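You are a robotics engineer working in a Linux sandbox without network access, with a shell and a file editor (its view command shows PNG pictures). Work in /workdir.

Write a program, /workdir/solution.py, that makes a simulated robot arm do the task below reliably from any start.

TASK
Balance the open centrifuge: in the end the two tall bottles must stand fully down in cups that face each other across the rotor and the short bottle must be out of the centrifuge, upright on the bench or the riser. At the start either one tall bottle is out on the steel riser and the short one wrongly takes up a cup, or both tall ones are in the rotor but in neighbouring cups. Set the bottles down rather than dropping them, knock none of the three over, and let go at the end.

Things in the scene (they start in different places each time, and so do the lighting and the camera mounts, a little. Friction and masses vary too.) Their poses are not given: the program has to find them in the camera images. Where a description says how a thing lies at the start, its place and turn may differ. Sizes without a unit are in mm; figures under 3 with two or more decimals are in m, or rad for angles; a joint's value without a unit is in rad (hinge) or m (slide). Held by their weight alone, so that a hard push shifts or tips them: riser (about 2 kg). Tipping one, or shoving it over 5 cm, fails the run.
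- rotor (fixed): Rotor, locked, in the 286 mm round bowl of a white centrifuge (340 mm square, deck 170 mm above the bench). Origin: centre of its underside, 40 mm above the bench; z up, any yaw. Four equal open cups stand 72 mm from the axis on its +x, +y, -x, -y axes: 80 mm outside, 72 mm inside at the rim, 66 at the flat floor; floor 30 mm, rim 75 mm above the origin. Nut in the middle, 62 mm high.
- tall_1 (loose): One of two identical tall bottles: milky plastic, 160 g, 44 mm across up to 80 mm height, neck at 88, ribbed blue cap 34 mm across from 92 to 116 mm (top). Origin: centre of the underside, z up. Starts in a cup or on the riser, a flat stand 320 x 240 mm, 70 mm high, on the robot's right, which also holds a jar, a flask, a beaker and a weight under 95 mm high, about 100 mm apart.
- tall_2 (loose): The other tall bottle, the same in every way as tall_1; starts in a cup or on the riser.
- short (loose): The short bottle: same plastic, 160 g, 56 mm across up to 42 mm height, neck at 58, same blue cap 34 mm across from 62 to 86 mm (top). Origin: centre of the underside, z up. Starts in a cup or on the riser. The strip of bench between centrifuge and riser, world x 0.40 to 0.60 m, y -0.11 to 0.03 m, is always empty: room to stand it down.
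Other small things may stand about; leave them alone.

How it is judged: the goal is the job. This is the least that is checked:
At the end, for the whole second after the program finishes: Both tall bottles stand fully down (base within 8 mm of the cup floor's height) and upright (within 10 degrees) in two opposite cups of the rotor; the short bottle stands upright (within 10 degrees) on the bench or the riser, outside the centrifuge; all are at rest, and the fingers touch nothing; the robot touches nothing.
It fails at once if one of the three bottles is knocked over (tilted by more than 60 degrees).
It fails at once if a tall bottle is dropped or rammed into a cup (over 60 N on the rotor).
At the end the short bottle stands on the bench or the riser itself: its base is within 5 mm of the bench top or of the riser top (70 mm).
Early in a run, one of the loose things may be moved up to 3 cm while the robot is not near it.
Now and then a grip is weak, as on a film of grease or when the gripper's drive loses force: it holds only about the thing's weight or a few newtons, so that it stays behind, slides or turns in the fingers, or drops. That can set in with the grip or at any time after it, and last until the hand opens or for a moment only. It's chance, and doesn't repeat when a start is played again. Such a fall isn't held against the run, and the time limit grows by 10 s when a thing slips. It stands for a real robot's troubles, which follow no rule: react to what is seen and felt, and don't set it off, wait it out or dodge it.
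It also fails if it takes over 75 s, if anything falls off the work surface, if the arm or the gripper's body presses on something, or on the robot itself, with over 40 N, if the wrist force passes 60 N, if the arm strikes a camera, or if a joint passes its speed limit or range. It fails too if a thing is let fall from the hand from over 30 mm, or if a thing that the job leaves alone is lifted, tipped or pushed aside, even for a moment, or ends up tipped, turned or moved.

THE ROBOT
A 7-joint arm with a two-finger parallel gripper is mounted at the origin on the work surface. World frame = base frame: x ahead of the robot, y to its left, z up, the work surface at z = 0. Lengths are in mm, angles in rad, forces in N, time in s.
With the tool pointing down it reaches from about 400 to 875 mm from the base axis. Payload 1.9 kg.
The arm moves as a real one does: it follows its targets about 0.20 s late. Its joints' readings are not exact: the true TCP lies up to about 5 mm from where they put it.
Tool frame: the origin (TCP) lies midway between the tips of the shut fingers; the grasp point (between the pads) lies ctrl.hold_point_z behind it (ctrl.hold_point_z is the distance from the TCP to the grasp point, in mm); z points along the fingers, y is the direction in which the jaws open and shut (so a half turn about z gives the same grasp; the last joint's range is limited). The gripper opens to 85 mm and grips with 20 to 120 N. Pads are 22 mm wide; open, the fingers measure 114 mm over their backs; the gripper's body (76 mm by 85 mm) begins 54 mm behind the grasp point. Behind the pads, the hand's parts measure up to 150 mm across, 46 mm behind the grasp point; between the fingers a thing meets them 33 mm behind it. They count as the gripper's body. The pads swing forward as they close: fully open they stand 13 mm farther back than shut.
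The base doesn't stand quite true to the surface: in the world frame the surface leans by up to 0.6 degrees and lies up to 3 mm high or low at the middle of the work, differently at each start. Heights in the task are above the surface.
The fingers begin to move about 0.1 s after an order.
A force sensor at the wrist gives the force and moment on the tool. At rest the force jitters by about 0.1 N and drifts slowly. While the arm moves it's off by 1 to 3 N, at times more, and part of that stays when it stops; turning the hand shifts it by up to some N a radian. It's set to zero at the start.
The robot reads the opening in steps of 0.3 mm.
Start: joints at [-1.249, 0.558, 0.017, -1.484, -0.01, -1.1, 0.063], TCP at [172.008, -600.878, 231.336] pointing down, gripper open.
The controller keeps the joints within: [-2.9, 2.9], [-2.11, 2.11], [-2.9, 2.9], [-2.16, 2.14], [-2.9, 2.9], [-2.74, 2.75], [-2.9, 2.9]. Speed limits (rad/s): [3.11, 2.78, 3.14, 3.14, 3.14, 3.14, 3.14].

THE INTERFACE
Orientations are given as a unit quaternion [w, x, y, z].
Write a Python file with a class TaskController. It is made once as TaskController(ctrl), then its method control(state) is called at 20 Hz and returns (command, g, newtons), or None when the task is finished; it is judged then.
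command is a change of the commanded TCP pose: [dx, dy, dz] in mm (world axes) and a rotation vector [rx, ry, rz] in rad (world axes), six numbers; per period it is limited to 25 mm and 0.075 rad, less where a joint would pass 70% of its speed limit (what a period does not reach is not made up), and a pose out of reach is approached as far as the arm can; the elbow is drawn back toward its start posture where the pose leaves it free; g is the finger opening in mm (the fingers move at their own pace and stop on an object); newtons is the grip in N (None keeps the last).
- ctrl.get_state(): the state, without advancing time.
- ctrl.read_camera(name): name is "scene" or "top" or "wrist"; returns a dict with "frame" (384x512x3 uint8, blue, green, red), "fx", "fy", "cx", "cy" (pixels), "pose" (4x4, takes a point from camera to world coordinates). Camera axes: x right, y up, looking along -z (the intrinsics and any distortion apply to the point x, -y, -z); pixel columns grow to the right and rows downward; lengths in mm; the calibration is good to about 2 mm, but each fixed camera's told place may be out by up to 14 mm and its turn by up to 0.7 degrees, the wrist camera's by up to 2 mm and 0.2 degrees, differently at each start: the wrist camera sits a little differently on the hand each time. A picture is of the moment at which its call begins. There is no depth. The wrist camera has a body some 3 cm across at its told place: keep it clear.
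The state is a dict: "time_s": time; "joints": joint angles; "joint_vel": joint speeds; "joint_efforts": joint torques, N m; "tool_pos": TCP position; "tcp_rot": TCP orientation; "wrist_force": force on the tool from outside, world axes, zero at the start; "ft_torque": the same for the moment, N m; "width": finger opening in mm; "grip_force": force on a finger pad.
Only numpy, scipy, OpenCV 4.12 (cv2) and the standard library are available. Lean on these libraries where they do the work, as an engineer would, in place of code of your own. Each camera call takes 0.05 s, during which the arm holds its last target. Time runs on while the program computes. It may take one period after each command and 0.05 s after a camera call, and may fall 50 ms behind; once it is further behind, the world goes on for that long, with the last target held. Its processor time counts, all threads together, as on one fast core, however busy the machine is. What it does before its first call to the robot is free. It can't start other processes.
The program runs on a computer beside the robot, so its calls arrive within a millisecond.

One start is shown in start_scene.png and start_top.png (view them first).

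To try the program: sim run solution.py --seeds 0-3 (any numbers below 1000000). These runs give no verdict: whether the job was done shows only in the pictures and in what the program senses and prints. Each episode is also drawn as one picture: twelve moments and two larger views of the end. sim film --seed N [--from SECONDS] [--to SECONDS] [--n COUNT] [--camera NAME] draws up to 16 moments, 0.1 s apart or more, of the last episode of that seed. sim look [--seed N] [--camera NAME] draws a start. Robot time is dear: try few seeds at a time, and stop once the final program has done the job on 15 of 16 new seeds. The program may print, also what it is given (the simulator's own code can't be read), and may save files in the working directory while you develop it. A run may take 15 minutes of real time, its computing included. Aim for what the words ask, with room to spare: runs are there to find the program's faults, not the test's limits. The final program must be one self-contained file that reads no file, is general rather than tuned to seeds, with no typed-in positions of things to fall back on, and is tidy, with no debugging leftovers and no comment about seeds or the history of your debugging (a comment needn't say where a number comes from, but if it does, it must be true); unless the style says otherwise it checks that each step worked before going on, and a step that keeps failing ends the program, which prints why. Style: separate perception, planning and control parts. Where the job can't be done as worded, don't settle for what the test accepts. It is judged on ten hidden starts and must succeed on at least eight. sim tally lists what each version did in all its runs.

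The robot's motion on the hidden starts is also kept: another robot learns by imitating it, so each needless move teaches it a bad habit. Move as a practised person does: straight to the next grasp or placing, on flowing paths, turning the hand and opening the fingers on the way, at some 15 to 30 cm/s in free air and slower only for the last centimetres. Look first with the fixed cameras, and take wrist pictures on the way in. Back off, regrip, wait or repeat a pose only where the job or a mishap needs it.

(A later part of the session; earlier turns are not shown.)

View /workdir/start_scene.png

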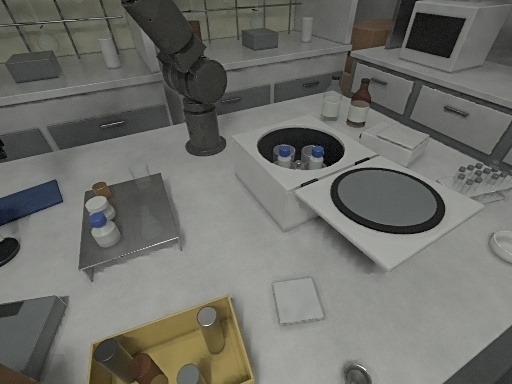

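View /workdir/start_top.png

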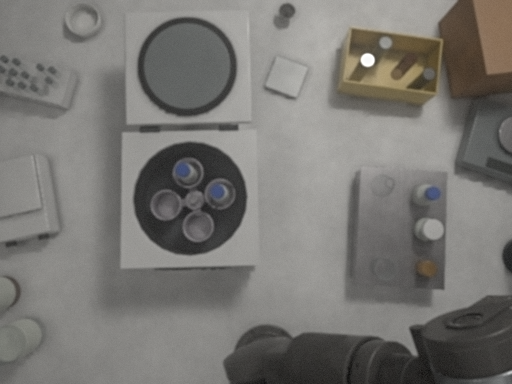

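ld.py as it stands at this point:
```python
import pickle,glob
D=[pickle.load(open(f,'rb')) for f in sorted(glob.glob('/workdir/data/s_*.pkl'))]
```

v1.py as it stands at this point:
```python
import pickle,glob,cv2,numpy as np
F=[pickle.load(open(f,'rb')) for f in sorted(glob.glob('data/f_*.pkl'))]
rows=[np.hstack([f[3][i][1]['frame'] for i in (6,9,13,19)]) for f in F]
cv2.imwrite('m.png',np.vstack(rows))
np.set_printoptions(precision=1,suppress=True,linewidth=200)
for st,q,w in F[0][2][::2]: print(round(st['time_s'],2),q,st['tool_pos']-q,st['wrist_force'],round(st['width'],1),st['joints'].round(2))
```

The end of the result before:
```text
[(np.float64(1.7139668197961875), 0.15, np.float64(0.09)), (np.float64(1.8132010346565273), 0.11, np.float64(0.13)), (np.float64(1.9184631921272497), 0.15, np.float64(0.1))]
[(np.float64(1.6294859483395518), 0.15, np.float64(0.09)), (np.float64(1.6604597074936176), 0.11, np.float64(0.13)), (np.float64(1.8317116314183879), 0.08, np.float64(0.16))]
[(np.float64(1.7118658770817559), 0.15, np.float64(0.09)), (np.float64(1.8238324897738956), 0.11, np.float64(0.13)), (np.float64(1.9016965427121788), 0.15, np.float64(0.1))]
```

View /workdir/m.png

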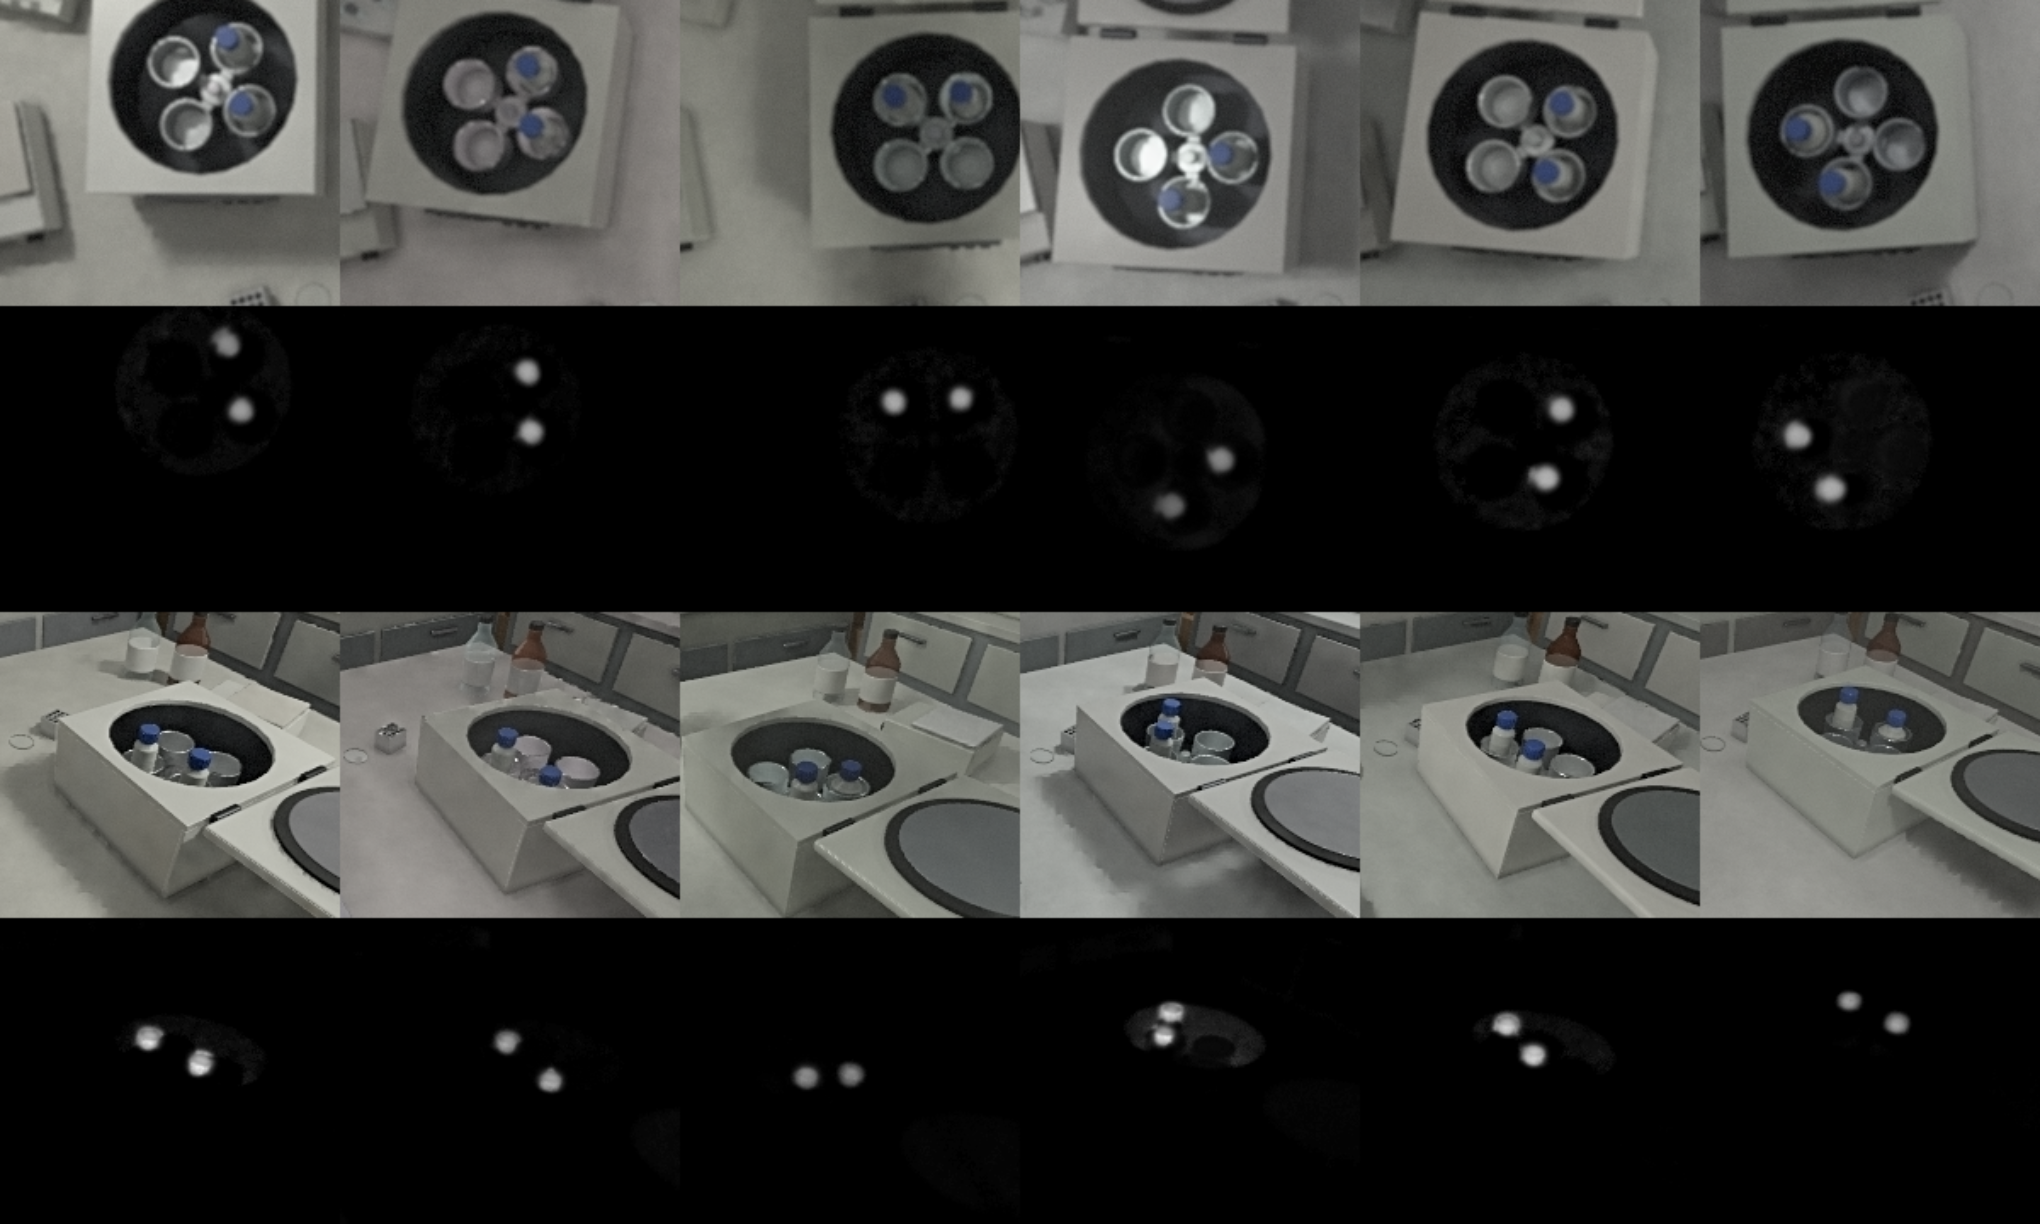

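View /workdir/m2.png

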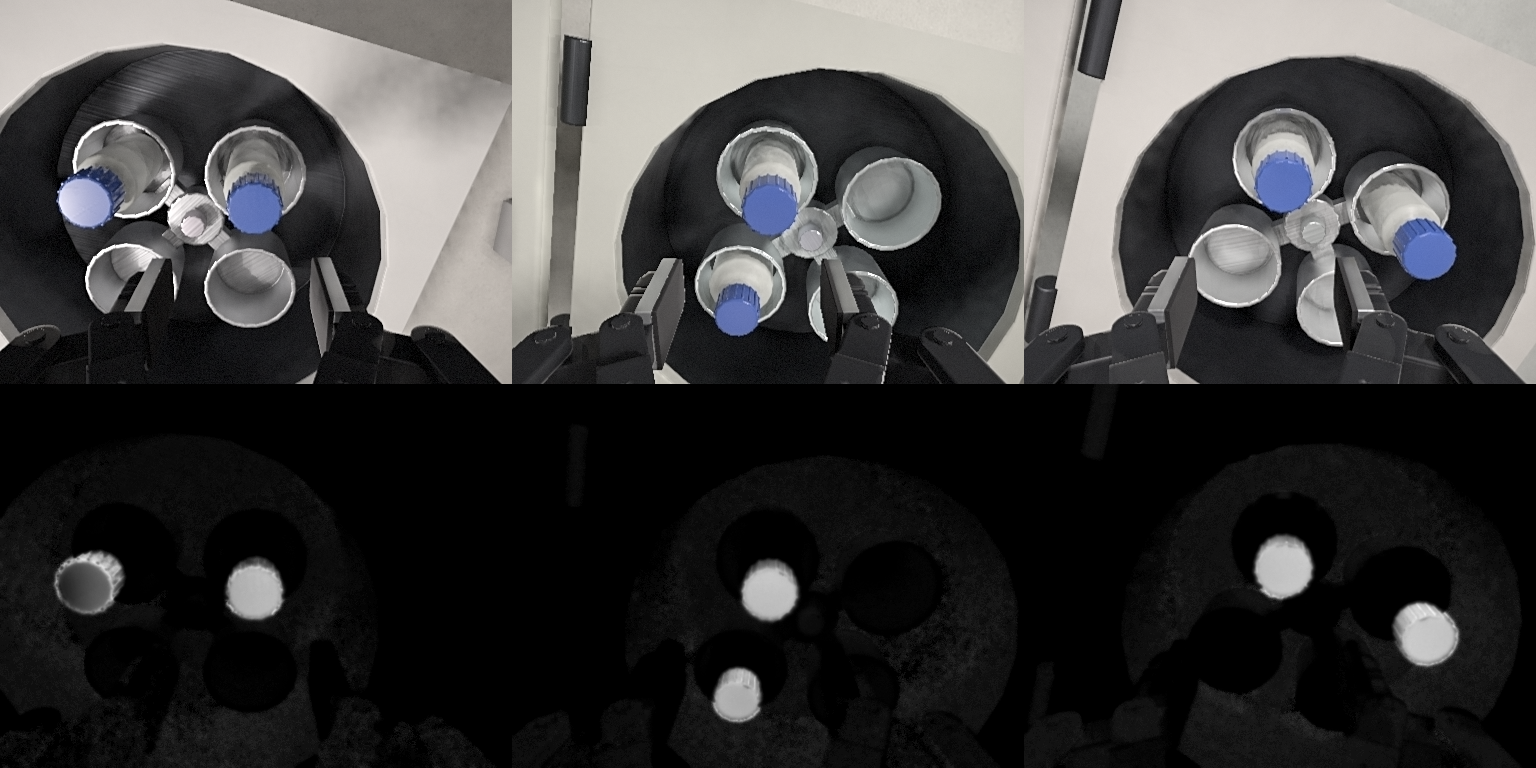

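```bash
cd /workdir; cat > p1.py <<'E'
"""Balance the centrifuge: two tall bottles in opposite cups, the short one outside.

The file has four parts: perception (pictures to poses), planning (which bottle
goes where, and along which path), control (path following and contact), and the
task that ties them together.  Lengths are in mm, angles in rad, times in s.
"""
from collections import deque
from dataclasses import dataclass

import cv2
import numpy as np
from scipy.optimize import least_squares
from scipy.spatial.transform import Rotation

cv2.setNumThreads(1)

# Sizes given with the task; heights are above the bench.
DECK_Z, BOWL_RADIUS = 170.0, 143.0
FLOOR_Z, RIM_Z, CUP_RADIUS, CUP_ORBIT = 70.0, 115.0, 40.0, 72.0
RISER_Z = 70.0
CAP_RADIUS, CAP_HEIGHT = 17.0, 24.0
HEIGHT = {"tall": 116.0, "short": 86.0}
BODY_RADIUS = {"tall": 22.0, "short": 28.0}
FREE_STRIP = np.array([[400.0, -110.0], [600.0, 30.0]])

UP = np.array([0.0, 0.0, 1.0])


class Failure(Exception):
    """A step went wrong in a way that ends the job."""


def norm(v):
    return float(np.linalg.norm(v))


def heading(angle):
    """Horizontal unit vectors for one angle or an array of angles."""
    return np.stack([np.cos(angle), np.sin(angle), np.zeros_like(angle)], axis=-1)


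def wrap(angle, period=2 * np.pi):
    return (angle + period / 2) % period - period / 2


# ---------------------------------------------------------------------------
# Perception
# ---------------------------------------------------------------------------

class View:
    """One picture together with its camera's geometry."""

    def __init__(self, shot):
        self.frame = shot["frame"]
        self.focal = shot["fx"]
        self.origin = np.array(shot["pose"][:3, 3], float)
        intrinsics = np.array([[shot["fx"], 0, shot["cx"]], [0, shot["fy"], shot["cy"]], [0, 0, 1]])
        self.matrix = intrinsics @ np.diag([1, -1, -1]) @ shot["pose"][:3, :3].T

    def project(self, points):
        h = (points - self.origin) @ self.matrix.T
        return h[..., :2] / np.maximum(h[..., 2:], 1.0)

    def pixels_per_mm(self, point):
        return self.focal / max(self.matrix[2] @ (point - self.origin), 1.0)

    def on_plane(self, pixel, z):
        """The point at height z that is seen at a pixel."""
        ray = np.linalg.solve(self.matrix, np.r_[pixel, 1.0])
        return self.origin + ray * (z - self.origin[2]) / ray[2]

    def contains(self, pixels, margin=0.0):
        limit = np.array(self.frame.shape[1::-1]) - 1 - margin
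        return np.all((pixels >= margin) & (pixels <= limit), axis=-1)

    def sample(self, image, points):
        """Image values at a two-dimensional array of world points."""
        pixels = self.project(points).astype(np.float32)
        return cv2.remap(image, pixels, None, cv2.INTER_LINEAR, borderMode=cv2.BORDER_REPLICATE)

    def brightness(self):
        return np.log(cv2.cvtColor(self.frame, cv2.COLOR_BGR2GRAY).astype(np.float32) + 30)

    def blueness(self):
        """The excess of blue, as it is and as a share of the blue channel."""
        blue, green, red = cv2.split(cv2.GaussianBlur(self.frame, (3, 3), 0).astype(np.float32))
        excess = blue - (green + red) / 2
        return excess, excess / (blue + 25)


def level_grid(centre, half, step):
    """A square grid of points around centre; rows run along y, columns along x."""
    ticks = np.arange(-half, half + step / 2, step)
    x, y = np.meshgrid(ticks, ticks)
    return centre + np.dstack([x, y, np.zeros_like(x)])


def blue_outlines(view):
    """Convex outlines, in pixels, of the blue patches in a picture."""
    excess, share = view.blueness()
    seeds = ((share > 0.17) & (excess > 16)).astype(np.uint8)
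    count, labels, stats, _ = cv2.connectedComponentsWithStats(seeds)
    outlines = []
    for label in range(1, count):
        x, y, w, h, area = stats[label]
        if area < 25:
            continue
        box = np.s_[max(y - 4, 0):y + h + 4, max(x - 4, 0):x + w + 4]
        core = labels[box] == label
        near = cv2.dilate(core.astype(np.uint8), np.ones((5, 5), np.uint8)) > 0
        patch = near & (excess[box] > 0.5 * np.median(excess[box][core]))
        hull = cv2.convexHull(cv2.findNonZero(patch.astype(np.uint8)))[:, 0]
        outlines.append(hull.astype(np.float32) + np.float32([box[1].start, box[0].start]))
    return outlines


def middle(outline):
    return (outline.min(axis=0) + outline.max(axis=0)) / 2


class CapOutline:
    """A blue patch, compared with a cap by its extent in many directions."""

    DIRECTIONS = heading(np.linspace(0, 2 * np.pi, 24, endpoint=False))[:, :2]
    RING = CAP_RADIUS * heading(np.linspace(0, 2 * np.pi, 32, endpoint=False))
    SHAPE = np.vstack([RING, RING - CAP_HEIGHT * UP])

    def __init__(self, view, outline):
        self.view, self.outline = view, outline
        self.extent = (outline @ self.DIRECTIONS.T).max(axis=0)

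    def misfit(self, top, turn=np.eye(3)):
        """Pixel errors for a cap with the centre of its top face at `top`."""
        pixels = self.view.project(top + self.SHAPE @ turn.T)
        return (pixels @ self.DIRECTIONS.T).max(axis=0) - self.extent

    def fit(self, z, free_height=False):
        """The centre of an upright cap's top face, and the mean error in mm."""
        start = self.view.on_plane(middle(self.outline), z - CAP_HEIGHT / 2) + CAP_HEIGHT / 2 * UP
        axes = np.eye(3)[:3 if free_height else 2]
        result = least_squares(lambda p: self.misfit(start + (p - 1) @ axes), np.ones(len(axes)),
                               loss="soft_l1", max_nfev=12, xtol=1e-3)
        top = start + (result.x - 1) @ axes
        return top, np.abs(result.fun).mean() / self.view.pixels_per_mm(top)


def find_bowl(view, around, reach):
    """The centre of the bowl's mouth: a dark ring inside the bright deck."""
    step, outer = 4.0, BOWL_RADIUS + 17
    grid = level_grid(np.r_[around[:2], DECK_Z], reach + outer, step)
    brightness = view.brightness()
    radius = np.linalg.norm(level_grid(np.zeros(3), outer, step), axis=2)
    deck = (radius > BOWL_RADIUS) & (radius < outer)
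    wall = (radius < BOWL_RADIUS) & (radius > BOWL_RADIUS - 22)
    template = (deck / deck.sum() - wall / wall.sum()).astype(np.float32)
    score = cv2.matchTemplate(view.sample(brightness, grid), template, cv2.TM_CCORR)
    _, contrast, _, (column, row) = cv2.minMaxLoc(score)
    if contrast < 0.2:
        return None
    centre = grid[row + len(template) // 2, column + len(template) // 2]
    spokes = heading(np.linspace(0, 2 * np.pi, 72, endpoint=False))
    offsets = np.arange(-12, 12.1, 0.5)
    profiles = view.sample(brightness, centre + spokes[:, None] * (BOWL_RADIUS + offsets)[:, None])
    edges = offsets[3:-3][np.argmax(profiles[:, 6:] - profiles[:, :-6], axis=1)]
    shift = least_squares(lambda p: spokes[:, :2] @ p[:2] + p[2] - edges, np.zeros(3), loss="soft_l1").x
    return centre + np.r_[shift[:2], 0]


@dataclass
class Rotor:
    centre: np.ndarray      # on the axis, level with the cups' rims
    yaw: float

    def rims(self):
        return self.centre + CUP_ORBIT * heading(self.yaw + np.arange(4) * np.pi / 2)

    def floor(self, cup):
        return self.rims()[cup] - (RIM_Z - FLOOR_Z) * UP

    def cup_at(self, point):
        """The cup that lies under a point, or None."""
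        gaps = np.linalg.norm((self.rims() - point)[:, :2], axis=1)
        return int(gaps.argmin()) if gaps.min() < 30 else None


def search_rotor(view, centre, reach, yaws):
    """The pose, among those tried, that best puts four rings on bright-to-dark edges."""
    step = 2.0
    half = reach + CUP_ORBIT + CUP_RADIUS + 6
    grid = level_grid(centre, half, step)
    plane = cv2.GaussianBlur(view.sample(view.brightness(), grid), (0, 0), 0.8)
    gx, gy = (cv2.Sobel(plane, cv2.CV_32F, *order, scale=1 / 8) for order in ((1, 0), (0, 1)))
    weight = view.contains(view.project(grid)) / (np.hypot(gx, gy) + np.float32(0.08))
    ring = level_grid(np.zeros(3), CUP_RADIUS + 6, step)
    radius = np.linalg.norm(ring, axis=2) + 1e-6
    band = np.exp(-0.5 * ((radius - CUP_RADIUS) / 1.5) ** 2)
    response = sum(cv2.filter2D(g * weight, -1, (-ring[..., k] / radius * band / band.sum()).astype(np.float32))
                   for k, g in enumerate((gx, gy)))
    size = int(2 * reach / step) + 1
    mid = (len(grid) - 1) / 2
    scores = np.array([sum(cv2.getRectSubPix(response, (size, size), tuple(mid + rim[:2] / step))
                           for rim in Rotor(np.zeros(3), yaw).rims()) for yaw in yaws])
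    best, row, column = np.unravel_index(scores.argmax(), scores.shape)
    return Rotor(centre + np.array([column * step - reach, row * step - reach, 0]), yaws[best])


def refine_rotor(view, rotor):
    """Fit place, height and yaw to the rims' outer edges; also gives the share of rim matched."""
    brightness = view.brightness()
    spokes = np.tile(heading(np.linspace(0, 2 * np.pi, 48, endpoint=False)), (4, 1))
    cups = np.repeat(np.arange(4), 48)
    matched = 0.0
    for span in (5.0, 3.0):
        offsets = np.arange(-span, span + 0.1, 0.25)
        rims = rotor.rims()[cups]
        points = rims[:, None] + spokes[:, None] * (CUP_RADIUS + offsets)[:, None]
        profiles = view.sample(brightness, points)
        fall = profiles[:, :-6] - profiles[:, 6:]
        edge = offsets[3:-3][fall.argmax(axis=1)]
        points = rims + spokes * (CUP_RADIUS + edge)[:, None]
        good = (fall.max(axis=1) > 0.15) & view.contains(view.project(points), 5)
        if good.sum() < 30:
            return rotor, 0.0
        rays = points[good] - view.origin

        def moved(p):
            return Rotor(rotor.centre + p[:3], rotor.yaw + p[3] / CUP_ORBIT)

        def misfit(p):
            trial = moved(p)
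            hits = view.origin + rays * (trial.centre[2] - view.origin[2]) / rays[:, 2:]
            return np.linalg.norm(hits - trial.rims()[cups[good]], axis=1) - CUP_RADIUS

        result = least_squares(misfit, np.zeros(4), loss="cauchy", f_scale=0.7, max_nfev=12, xtol=1e-3)
        rotor, matched = moved(result.x), np.sum(np.abs(result.fun) < 1.0) / len(cups)
    return rotor, matched


@dataclass(eq=False)
class Bottle:
    kind: str
    top: np.ndarray         # centre of the cap's top face


def survey(top, scene):
    """The rotor and the three bottles, to a centimetre or two, from the fixed cameras."""
    bowl = find_bowl(top, top.on_plane(np.array(top.frame.shape[1::-1]) / 2, DECK_Z), 520)
    if bowl is None:
        return None
    rotor = search_rotor(top, np.r_[bowl[:2], RIM_Z], 4, np.radians(np.arange(0, 90, 1.5)))
    tops = {kind: FLOOR_Z + height for kind, height in HEIGHT.items()}
    fits = []
    for outline in blue_outlines(top):
        cap = CapOutline(top, outline)
        place, error = cap.fit(tops["tall"])
        if error < 6 and top.contains(outline, 2).all():
            fits.append({"tall": place, "short": cap.fit(tops["short"])[0], "error": error})

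    # The bowl, seen by both cameras, shows how far their calibrations disagree.
    scene_bowl = find_bowl(scene, bowl, 60)
    disagreement = np.zeros(3) if scene_bowl is None else scene_bowl - bowl
    share = cv2.GaussianBlur(scene.blueness()[1], (0, 0), 1.5)

    def support(place, slack):
        return scene.sample(share, level_grid(place + disagreement - CAP_HEIGHT / 2 * UP, slack, 2.0)).max()

    inside = [fit for fit in fits if rotor.cup_at(fit["tall"]) is not None]
    outside = [fit for fit in fits if norm((fit["tall"] - bowl)[:2]) > BOWL_RADIUS]
    outside.sort(key=lambda fit: fit["error"] - 10 * max(support(fit[kind], 20) for kind in HEIGHT))
    fits = (inside + outside)[:3]
    if len(fits) < 3:
        return None
    odds = [support(fit["short"], 6) - support(fit["tall"], 6) for fit in fits]
    kinds = ["short" if i == np.argmax(odds) else "tall" for i in range(3)]
    if DEBUG: print(np.round(odds,2),disagreement.round(1),[round(f['error'],1) for f in fits])
    return rotor, [Bottle(kind, fit[kind]) for kind, fit in zip(kinds, fits)]
DEBUG=1
E
cat > t1.py <<'E'
from ld import *
from p1 import *
import time
np.set_printoptions(precision=1,suppress=True,linewidth=200)
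ims=[]
def draw(v,r):
    f=v.frame.copy()
    for c in r.rims():
        for p in v.project(c+40*heading(np.arange(0,6.28,.3))): cv2.circle(f,tuple(np.round(p).astype(int).tolist()),0 if v.origin[2]>900 else 1,(0,0,255),-1)
    return f
for i,d in enumerate(D):
    t=time.process_time();r,b=survey(View(d['top']),View(d['scene']))
    print(i,round(time.process_time()-t,3),r.centre,round(np.degrees(r.yaw)),[(x.kind,r.cup_at(x.top),round(norm((x.top-r.rims()[r.cup_at(x.top)])[:2]),1) if r.cup_at(x.top) is not None else x.top) for x in b])
F=[pickle.load(open(f,'rb')) for f in sorted(glob.glob('data/f_*.pkl'))]
for f in F:
    r,b=survey(View(f[0]),View(f[1])); print(r,b)
    for k,(st,sh) in enumerate(f[3]):
        if k<10: continue
        v=View(sh);t=time.process_time()
        r1=search_rotor(v,r.centre,36,r.yaw+np.radians(np.arange(-6,7,2)));r2,m=refine_rotor(v,r1);t1=time.process_time()
        cs=[CapOutline(v,o) for o in blue_outlines(v)]
        res=[c.fit(170,True) for c in cs]
        print(k,st['tool_pos'],r2.centre,round(np.degrees(r2.yaw),1),round(m,2),'%.3f %.3f'%(t1-t,time.process_time()-t1),[(a,round(float(e),2)) for a,e in res])
        if k in(11,12,15,19): ims.append(draw(v,r2))
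cv2.imwrite('m.png',np.vstack([np.hstack(ims[i:i+4]) for i in range(0,12,4)]))
E
OMP_NUM_THREADS=1 python3 t1.py
```

View /workdir/m.png

```text
[-0.2 -0.2  0.5] [-24.1   7.7   0. ] [np.float64(1.3), np.float64(1.2), np.float64(2.3)]
0 0.035 [629.5 238.2 115. ] 75 [('tall', 0, 9.8), ('tall', 1, 5.7), ('short', None, array([ 568.1, -359. ,  156. ]))]
[-0.3  0.2 -0.3] [ 21.7 -24.2   0. ] [np.float64(1.5), np.float64(2.1), np.float64(1.6)]
1 0.029 [466.9 204.8 115. ] 63 [('tall', 3, 5.1), ('short', 0, 2.9), ('tall', None, array([ 650.4, -171.8,  186. ]))]
[-0.4 -0.3  0.4] [-13.8   0.2   0. ] [np.float64(0.8), np.float64(0.9), np.float64(2.0)]
2 0.029 [505.7 199.3 115. ] 14 [('tall', 3, 3.6), ('tall', 2, 2.9), ('short', None, array([ 467. , -389.6,  156. ]))]
[-0.4 -0.3  0.1] [ 6.7 -0.7  0. ] [np.float64(1.8), np.float64(2.3), np.float64(2.6)]
3 0.028 [566.  317.4 115. ] 58 [('tall', 3, 3.8), ('tall', 2, 0.9), ('short', None, array([ 582.5, -200.2,  156. ]))]
[ 0.2 -0.3 -0.2] [-3.5  1.5  0. ] [np.float64(1.9), np.float64(1.9), np.float64(0.9)]
4 0.028 [487.3 354.3 115. ] 14 [('short', 3, 2.6), ('tall', 2, 2.5), ('tall', None, array([ 434.5, -180.3,  186. ]))]
[ 0.1 -0.3 -0.1] [-5.4  9.   0. ] [np.float64(2.6), np.float64(2.4), np.float64(2.4)]
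5 0.029 [552.2 388.4 115. ] 57 [('short', 3, 2.0), ('tall', 2, 3.5), ('tall', None, array([ 631.4, -225.9,  186. ]))]
[ 0.1 -0.2 -0.2] [0.1 8.3 0. ] [np.float64(2.7), np.float64(1.8), np.float64(2.3)]
6 0.032 [454.7 269.2 115. ] 46 [('short', 0, 7.6), ('tall', 1, 6.3), ('tall', None, array([ 543. , -213.2,  186. ]))]
[-0.4  0.1 -0.4] [ 0.2 10.9  0. ] [np.float64(1.0), np.float64(2.1), np.float64(2.3)]
7 0.03 [568.5 344.1 115. ] 22 [('tall', 1, 3.3), ('short', 2, 5.6), ('tall', None, array([ 415.6, -418.1,  186. ]))]
[-0.3  0.1 -0.2] [23.9 -7.8  0. ] [np.float64(2.6), np.float64(2.6), np.float64(2.1)]
8 0.03 [512.6 213.5 115. ] 48 [('tall', 3, 1.7), ('short', 0, 4.5), ('tall', None, array([ 409.7, -267.1,  186. ]))]
[ 0.2 -0.3 -0.3] [-23.6   1.5   0. ] [np.float64(2.9), np.float64(2.4), np.float64(2.2)]
9 0.03 [568.7 302.2 115. ] 64 [('short', 2, 3.0), ('tall', 1, 5.1), ('tall', None, array([ 562.7, -177.5,  186. ]))]
[ 0.1 -0.2 -0.2] [-0.8 16.6  0. ] [np.float64(1.6), np.float64(1.4), np.float64(1.3)]
10 0.03 [615.  280.1 115. ] 27 [('short', 1, 3.0), ('tall', 2, 3.5), ('tall', None, array([ 457.1, -226.9,  186. ]))]
[ 0.2 -0.3 -0.3] [ 15.5 -13.1   0. ] [np.float64(2.1), np.float64(0.9), np.float64(1.9)]
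11 0.029 [447.3 179.9 115. ] 40 [('short', 3, 1.4), ('tall', 2, 2.1), ('tall', None, array([ 510.3, -228.1,  186. ]))]
[-0.3 -0.2  0.2] [-11.8 -11.9   0. ] [np.float64(1.9), np.float64(2.8), np.float64(1.9)]
12 0.029 [490.1 384.  115. ] 88 [('tall', 2, 1.7), ('tall', 1, 2.7), ('short', None, array([ 482.3, -258.1,  156. ]))]
[-0.2 -0.3  0. ] [ 40.6 -46.5   0. ] [np.float64(1.6), np.float64(1.4), np.float64(2.9)]
13 0.028 [505.  359.2 115. ] 36 [('tall', 3, 2.1), ('tall', 2, 4.2), ('short', None, array([ 613.7, -233.9,  156. ]))]
[ 0.1 -0.3 -0.3] [ 1.9 -9.1  0. ] [np.float64(1.9), np.float64(1.1), np.float64(1.6)]
14 0.031 [477.2 391.6 115. ] 84 [('short', 0, 4.2), ('tall', 1, 3.6), ('tall', None, array([ 392.8, -247.9,  186. ]))]
[-0.4 -0.4  0.1] [ 15.1 -19.    0. ] [np.float64(1.7), np.float64(1.4), np.float64(3.8)]
15 0.029 [470. 246. 115.] 29 [('tall', 0, 0.6), ('tall', 3, 3.9), ('short', None, array([ 542.7, -295.2,  156. ]))]
[-0.4 -0.3  0.1] [ 6.7 -0.7  0. ] [np.float64(1.8), np.float64(2.3), np.float64(2.6)]
Rotor(centre=array([566. , 317.4, 115. ]), yaw=np.float64(1.0210176124166828)) [Bottle(kind='tall', top=array([630. , 282.4, 186. ])), Bottle(kind='tall', top=array([528.8, 256.8, 186. ])), Bottle(kind='short', top=array([ 582.5, -200.2,  156. ]))]
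10 [454.   86.6 263.2] [524.2 269.6 129.8] 53.4 0.16 0.012 0.002 []
11 [482.3 154.1 266.4] [565.2 322.  113.2] 58.6 0.46 0.011 0.009 [(array([653.1, 335.6, 126.7]), 3.91), (array([ 530.1,  522.8, -142.2]), 5.2)]
12 [504.2 206.7 268.7] [565.1 322.1 112.7] 58.5 0.71 0.011 0.006 [(array([632.4, 292.9, 172.8]), 0.95), (array([527.3, 278.9, 155.2]), 0.62)]
13 [521.  243.3 270.6] [565.1 322.1 112.8] 58.5 0.77 0.010 0.009 [(array([632.9, 292.6, 169.3]), 1.37), (array([525.1, 276.6, 152.4]), 0.92), (array([1128.4,  861.9, -869.7]), 7.23)]
14 [528.5 255.2 270.8] [565.1 322.  113. ] 58.5 0.77 0.010 0.009 [(array([631.4, 290.4, 173.6]), 0.93), (array([524.1, 273.2, 155.7]), 0.83), (array([ 933.4,  634. , -502.8]), 7.58)]
15 [531.8 257.4 264.5] [565.1 322.  113. ] 58.5 0.8 0.010 0.009 [(array([630.9, 289.7, 175.2]), 0.75), (array([523.9, 272.6, 157.5]), 0.87), (array([ 925.8,  627.4, -480.7]), 7.27)]
16 [529.7 256.5 239.7] [565.1 322.2 112.7] 58.5 0.75 0.010 0.006 [(array([630.2, 288.2, 178.9]), 0.52), (array([523.7, 273.5, 158.9]), 0.99)]
17 [528.6 255.9 215. ] [564.9 322.1 112.8] 58.6 0.73 0.010 0.007 [(array([630.1, 288.2, 179. ]), 0.63), (array([523.8, 274.1, 161.1]), 0.91)]
18 [527.9 255.5 201.1] [564.9 321.9 113.3] 58.5 0.65 0.010 0.006 [(array([632.7, 294.4, 169.6]), 1.89), (array([525. , 269. , 170.9]), 0.68)]
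19 [525.7 254.3 199.1] [564.9 321.9 113.6] 58.6 0.62 0.010 0.007 [(array([633.7, 297.2, 166.1]), 2.38), (array([525. , 269.7, 170. ]), 0.65)]
[-0.3  0.1 -0.2] [23.9 -7.8  0. ] [np.float64(2.6), np.float64(2.6), np.float64(2.1)]
Rotor(centre=array([512.6, 213.5, 115. ]), yaw=np.float64(0.8377580409572782)) [Bottle(kind='tall', top=array([565.2, 166.8, 186. ])), Bottle(kind='short', top=array([562.1, 271.2, 156. ])), Bottle(kind='tall', top=array([ 409.7, -267.1,  186. ]))]
10 [483.5  16.4 263.1] [511.7 220.8 112.8] 47.5 0.35 0.010 0.002 []
11 [514.6  76.7 266.2] [511.5 220.4 113.4] 47.6 0.55 0.011 0.006 [(array([ 570.7,  569.2, -142.7]), 2.43)]
12 [542.2 125.  269.3] [511.3 220.7 112.9] 47.6 0.67 0.010 0.007 [(array([562.6, 180.7, 169.6]), 0.43), (array([559. , 291.4, 136.3]), 0.45)]
13 [559.3 157.1 270. ] [511.  220.6 112.7] 47.6 0.75 0.009 0.007 [(array([560.8, 179.9, 166.9]), 0.57), (array([557.4, 289.3, 135.9]), 0.44)]
14 [565.5 166.6 270.8] [510.8 220.2 112.5] 47.6 0.81 0.009 0.007 [(array([559.6, 180.7, 162.8]), 0.55), (array([557. , 287.4, 136.9]), 0.4)]
15 [569.3 168.2 264.7] [510.9 220.3 112.4] 47.6 0.8 0.011 0.008 [(array([559.2, 180.9, 162.6]), 0.63), (array([556.7, 288. , 136.3]), 0.44)]
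16 [566.8 167.6 239.6] [510.8 220.3 112.1] 47.7 0.78 0.010 0.007 [(array([559.8, 179.1, 168.1]), 0.51), (array([557. , 286.6, 139.4]), 0.52)]
17 [565.7 167.2 214.9] [510.7 220.3 112.4] 47.7 0.7 0.011 0.008 [(array([559.8, 178. , 171.4]), 0.47), (array([556.9, 286.9, 140.8]), 0.45)]
18 [565.2 167.  201.2] [510.8 220.3 112.6] 47.6 0.58 0.011 0.008 [(array([560. , 177.5, 172.9]), 0.42), (array([555.2, 301.2, 123.4]), 2.05)]
19 [563.3 166.4 199.6] [511.1 220.2 112.9] 47.5 0.58 0.010 0.009 [(array([560.3, 176.6, 174.3]), 0.44), (array([554.5, 308.3, 115. ]), 2.38)]
[-0.2 -0.3  0. ] [ 40.6 -46.5   0. ] [np.float64(1.6), np.float64(1.4), np.float64(2.9)]
Rotor(centre=array([505. , 359.2, 115. ]), yaw=np.float64(0.6283185307179586)) [Bottle(kind='tall', top=array([549.3, 301.3, 186. ])), Bottle(kind='tall', top=array([447.7, 321. , 186. ])), Bottle(kind='short', top=array([ 613.7, -233.9,  156. ]))]
10 [470.9 122.4 263.5] [509.7 339.9 117.1] 29.5 0.19 0.012 0.002 []
11 [500.8 193.6 266.7] [504.2 350.  113.1] 36.8 0.44 0.010 0.005 [(array([442.8, 319.5, 173.1]), 0.34)]
12 [523.9 249.  269. ] [504.1 349.9 112.8] 36.7 0.71 0.010 0.007 [(array([548.9, 295.3, 176. ]), 0.26), (array([375.7, 467.3, -64.2]), 4.94)]
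13 [540.9 287.  271. ] [504.  349.7 113.4] 36.7 0.72 0.010 0.006 [(array([547.9, 293.9, 176.2]), 0.31), (array([439.8, 315. , 172. ]), 0.4)]
14 [549.  300.1 270.8] [504.  349.7 113.4] 36.8 0.76 0.009 0.006 [(array([547.3, 294.1, 173.9]), 0.32), (array([439.3, 314.2, 171.8]), 0.49)]
15 [552.  302.3 264.7] [503.9 349.7 113.5] 36.7 0.73 0.010 0.007 [(array([547.4, 293.5, 175.7]), 0.3), (array([439.5, 313.9, 172.8]), 0.52)]
16 [550.1 301.3 239.8] [503.8 349.6 113.4] 36.8 0.69 0.010 0.007 [(array([547.5, 293. , 178.1]), 0.26), (array([439.4, 313.8, 173.9]), 0.5)]
17 [549.1 300.8 215. ] [503.8 349.6 113.6] 36.7 0.61 0.010 0.007 [(array([547.6, 292.3, 180.4]), 0.27), (array([439.2, 313.9, 174.7]), 0.48)]
18 [548.4 300.4 201.1] [503.8 349.7 113.6] 36.7 0.57 0.010 0.007 [(array([547.8, 291.9, 181.4]), 0.3), (array([438.4, 314.1, 174.7]), 0.36)]
19 [546.4 299.1 199.1] [503.8 349.6 113.5] 36.7 0.59 0.010 0.007 [(array([547.8, 292.1, 181.2]), 0.24), (array([436.6, 314.9, 172.4]), 0.57)]
```

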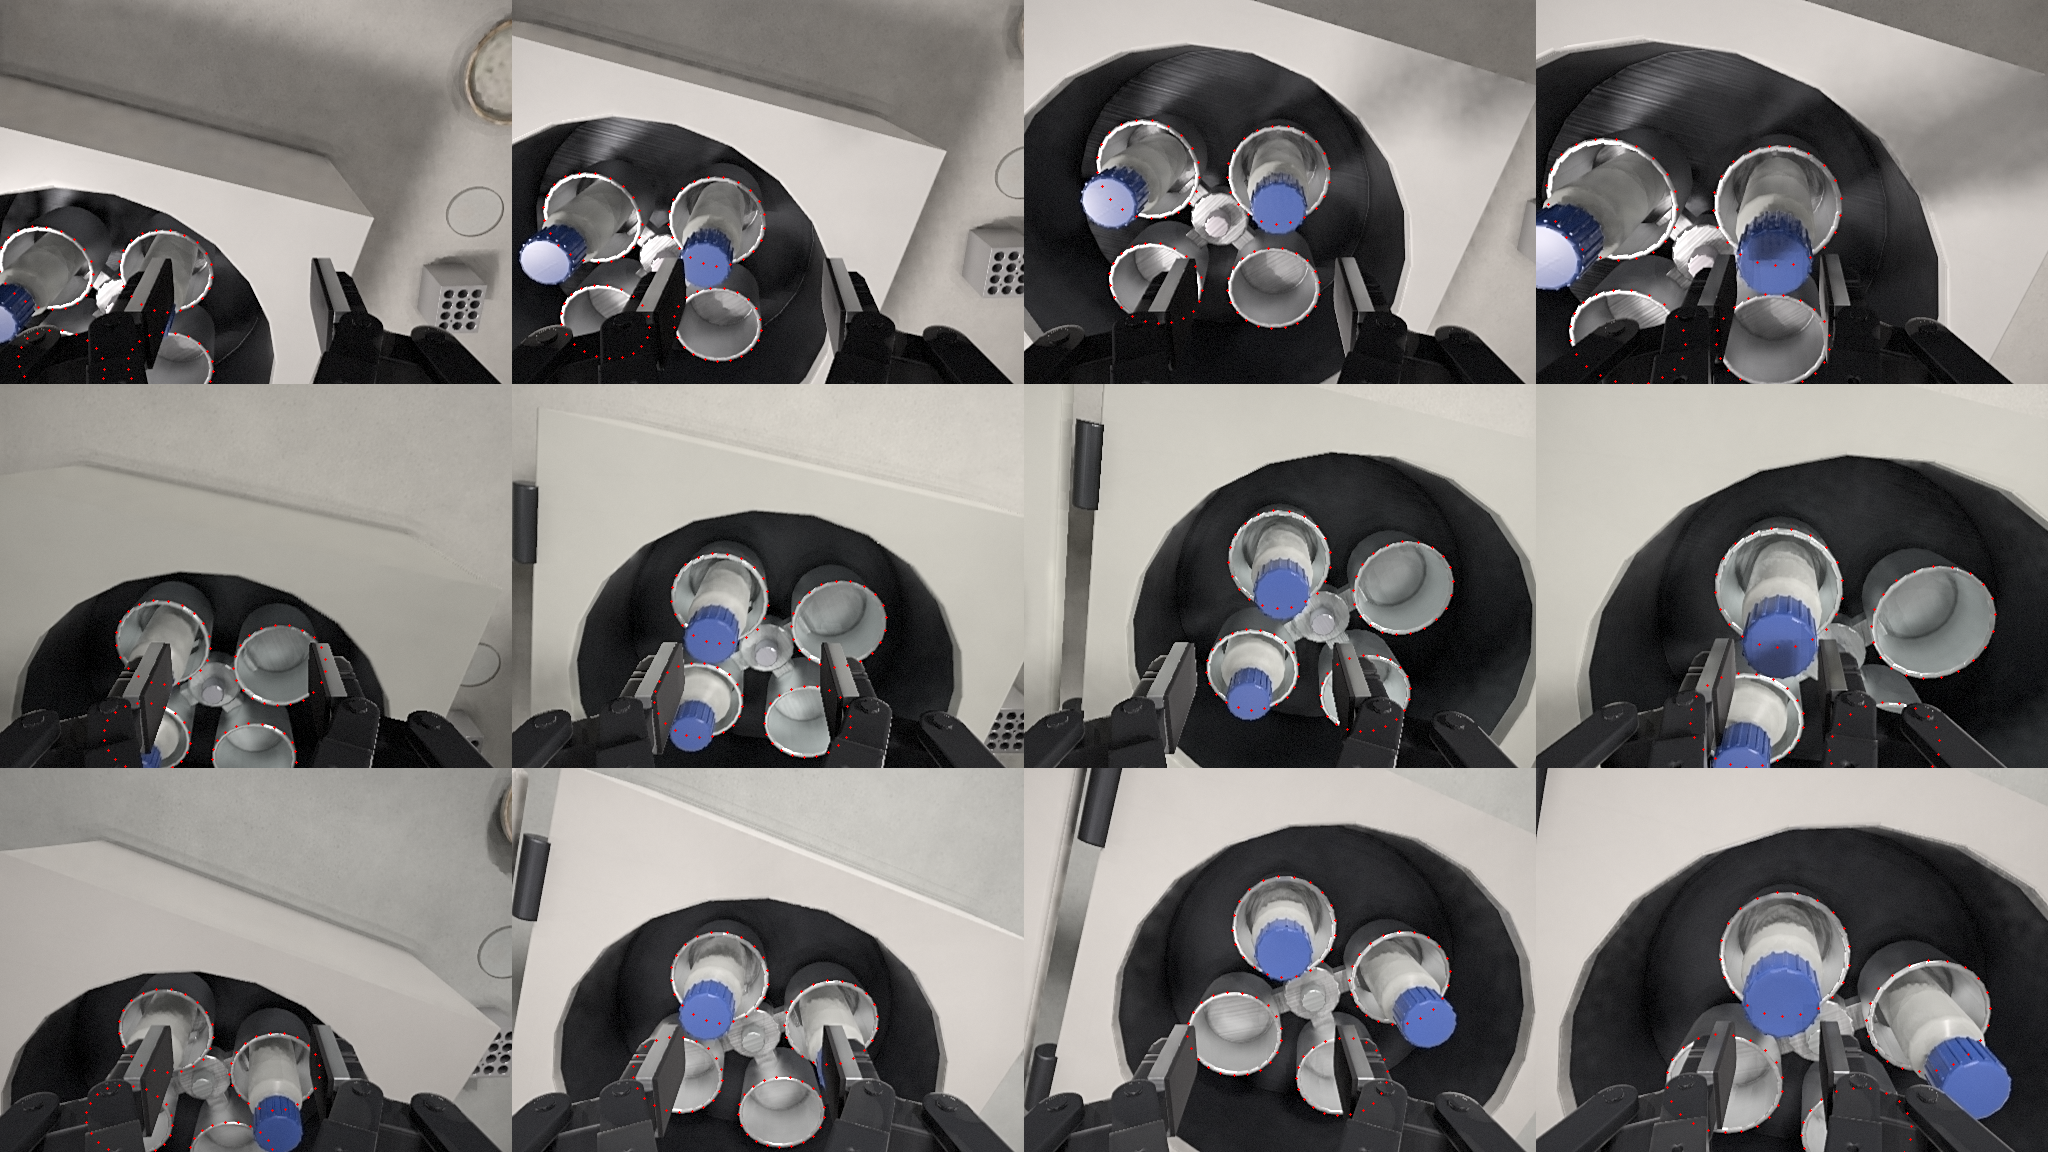

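```bash
cd /workdir; cat > t2.py <<'E'
import pickle,glob,p1
from p1 import *
np.set_printoptions(precision=1,suppress=True,linewidth=200)
F=[pickle.load(open(f,'rb')) for f in sorted(glob.glob('data/f_*.pkl'))]
p1.DEBUG=0
def outl(view,fr,mode):
    excess, share = view.blueness()
    seeds = ((share > 0.17) & (excess > 16)).astype(np.uint8)
    count, labels, stats, _ = cv2.connectedComponentsWithStats(seeds)
    outlines = []
    for label in range(1, count):
        x, y, w, h, area = stats[label]
        if area < 25: continue
        box = np.s_[max(y - 4, 0):y + h + 4, max(x - 4, 0):x + w + 4]
        core = labels[box] == label
        near = cv2.dilate(core.astype(np.uint8), np.ones((5, 5), np.uint8)) > 0
        e=excess[box]
        if mode==0: patch = near & (e > fr * np.median(e[core]))
        else: patch = near & (e > np.maximum(14,fr * cv2.dilate(e,np.ones((7,7),np.uint8))))
        hull = cv2.convexHull(cv2.findNonZero(patch.astype(np.uint8)))[:, 0]
        outlines.append(hull.astype(np.float32) + np.float32([box[1].start, box[0].start]))
    return outlines
for fr,mode in ((.4,0),(.3,0),(.5,1),(.4,1)):
  print(fr,mode)
  for f in F:
    r,b=survey(View(f[0]),View(f[1]))
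    for bb in b[:2]:
      row=[];xy=[]
      for st,sh in f[3][13:19]:
        v=View(sh); z=HEIGHT[bb.kind]+68
        o=min(outl(v,fr,mode),key=lambda o:norm(middle(o)-v.project(bb.top)))
        c=CapOutline(v,o);c.extent+=.3;p,e=c.fit(z,True);row.append((round(float(p[2]-z)),round(float(e),1)));xy.append(c.fit(z)[0][1])
      print(row,np.array(xy))
E
python3 t2.py
```

```text
0.4 0
[(-6, 1.3), (-3, 0.8), (-2, 0.8), (1, 0.5), (-1, 0.6), (-11, 1.9)] [285.5 285.6 285.7 285.6 285.4 285.4]
[(-20, 0.8), (-18, 0.7), (-17, 0.8), (-16, 0.9), (-12, 0.7), (-7, 0.5)] [262.4 262.1 262.  262.2 262.1 261.7]
[(-8, 0.5), (-10, 0.5), (-11, 0.5), (-8, 0.4), (-6, 0.4), (-6, 0.4)] [172.8 172.7 172.6 172.3 172.1 171.9]
[(-7, 0.4), (-7, 0.4), (-6, 0.4), (-7, 0.4), (-6, 0.4), (-25, 2.0)] [276.  275.4 275.5 275.2 275.3 274.3]
[(0, 0.3), (-2, 0.3), (-1, 0.3), (0, 0.3), (1, 0.2), (1, 0.3)] [291.1 290.9 290.9 290.9 290.8 290.9]
[(-5, 0.4), (-4, 0.4), (-5, 0.4), (-4, 0.5), (-4, 0.4), (-5, 0.4)] [309.9 309.8 309.7 309.8 309.7 309.3]
0.3 0
[(-3, 1.3), (2, 0.8), (2, 0.7), (4, 0.5), (1, 0.7), (-9, 2.0)] [285.2 285.5 285.5 285.5 285.2 285.4]
[(-10, 0.6), (-9, 0.6), (-9, 0.6), (-8, 0.7), (-5, 0.4), (-2, 0.4)] [262.2 262.2 262.  262.1 261.7 261.3]
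[(-2, 0.4), (-3, 0.4), (-4, 0.4), (-3, 0.4), (-3, 0.4), (-3, 0.3)] [172.8 172.6 172.5 172.1 172.  172. ]
[(-1, 0.4), (-1, 0.4), (0, 0.4), (-1, 0.4), (-2, 0.5), (-19, 2.1)] [275.9 275.4 275.4 275.1 275.2 274.4]
[(5, 0.2), (4, 0.3), (4, 0.3), (4, 0.2), (4, 0.3), (4, 0.3)] [291.1 290.9 290.9 290.9 290.9 290.8]
[(1, 0.3), (0, 0.4), (1, 0.4), (0, 0.5), (-1, 0.4), (-2, 0.4)] [309.8 309.7 309.7 309.6 309.6 309.4]
0.5 1
[(-10, 1.2), (-5, 0.7), (-4, 0.6), (-2, 0.3), (-3, 0.5), (-13, 1.8)] [285.3 285.5 285.5 285.6 285.3 285.2]
[(-12, 0.5), (-9, 0.3), (-11, 0.4), (-9, 0.4), (-4, 0.2), (-5, 0.3)] [261.3 261.1 261.4 261.1 260.7 260.8]
[(-7, 0.3), (-8, 0.3), (-8, 0.3), (-6, 0.2), (-5, 0.3), (-4, 0.2)] [172.3 172.  172.  171.7 171.7 171.8]
[(-10, 0.3), (-10, 0.3), (-10, 0.3), (-9, 0.3), (-7, 0.4), (-23, 2.0)] [275.6 275.1 275.1 274.9 275.  274.3]
[(-2, 0.2), (-4, 0.2), (-2, 0.2), (-1, 0.2), (0, 0.3), (0, 0.3)] [290.9 290.8 290.6 290.7 290.7 290.6]
[(-6, 0.2), (-4, 0.3), (-5, 0.3), (-4, 0.3), (-4, 0.5), (-5, 0.6)] [309.8 309.8 309.7 309.7 309.6 309.6]
0.4 1
[(-6, 1.2), (-2, 0.8), (0, 0.7), (1, 0.4), (-2, 0.6), (-11, 1.8)] [285.3 285.5 285.5 285.6 285.3 285.4]
[(-7, 0.5), (-5, 0.4), (-6, 0.4), (-5, 0.5), (-3, 0.3), (-3, 0.4)] [261.5 261.3 261.4 261.3 260.9 260.9]
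[(-2, 0.3), (-2, 0.2), (-3, 0.3), (-2, 0.2), (-2, 0.3), (-2, 0.2)] [172.4 172.1 172.1 171.8 171.8 171.9]
[(-4, 0.3), (-3, 0.3), (-3, 0.3), (-3, 0.3), (-3, 0.4), (-21, 2.0)] [275.7 275.1 275.1 274.9 274.9 274. ]
[(3, 0.3), (2, 0.3), (3, 0.2), (3, 0.2), (3, 0.3), (3, 0.3)] [290.9 290.7 290.7 290.7 290.7 290.8]
[(0, 0.3), (0, 0.4), (1, 0.3), (-1, 0.4), (-1, 0.4), (-3, 0.5)] [309.9 309.8 309.8 309.8 309.7 309.5]
```

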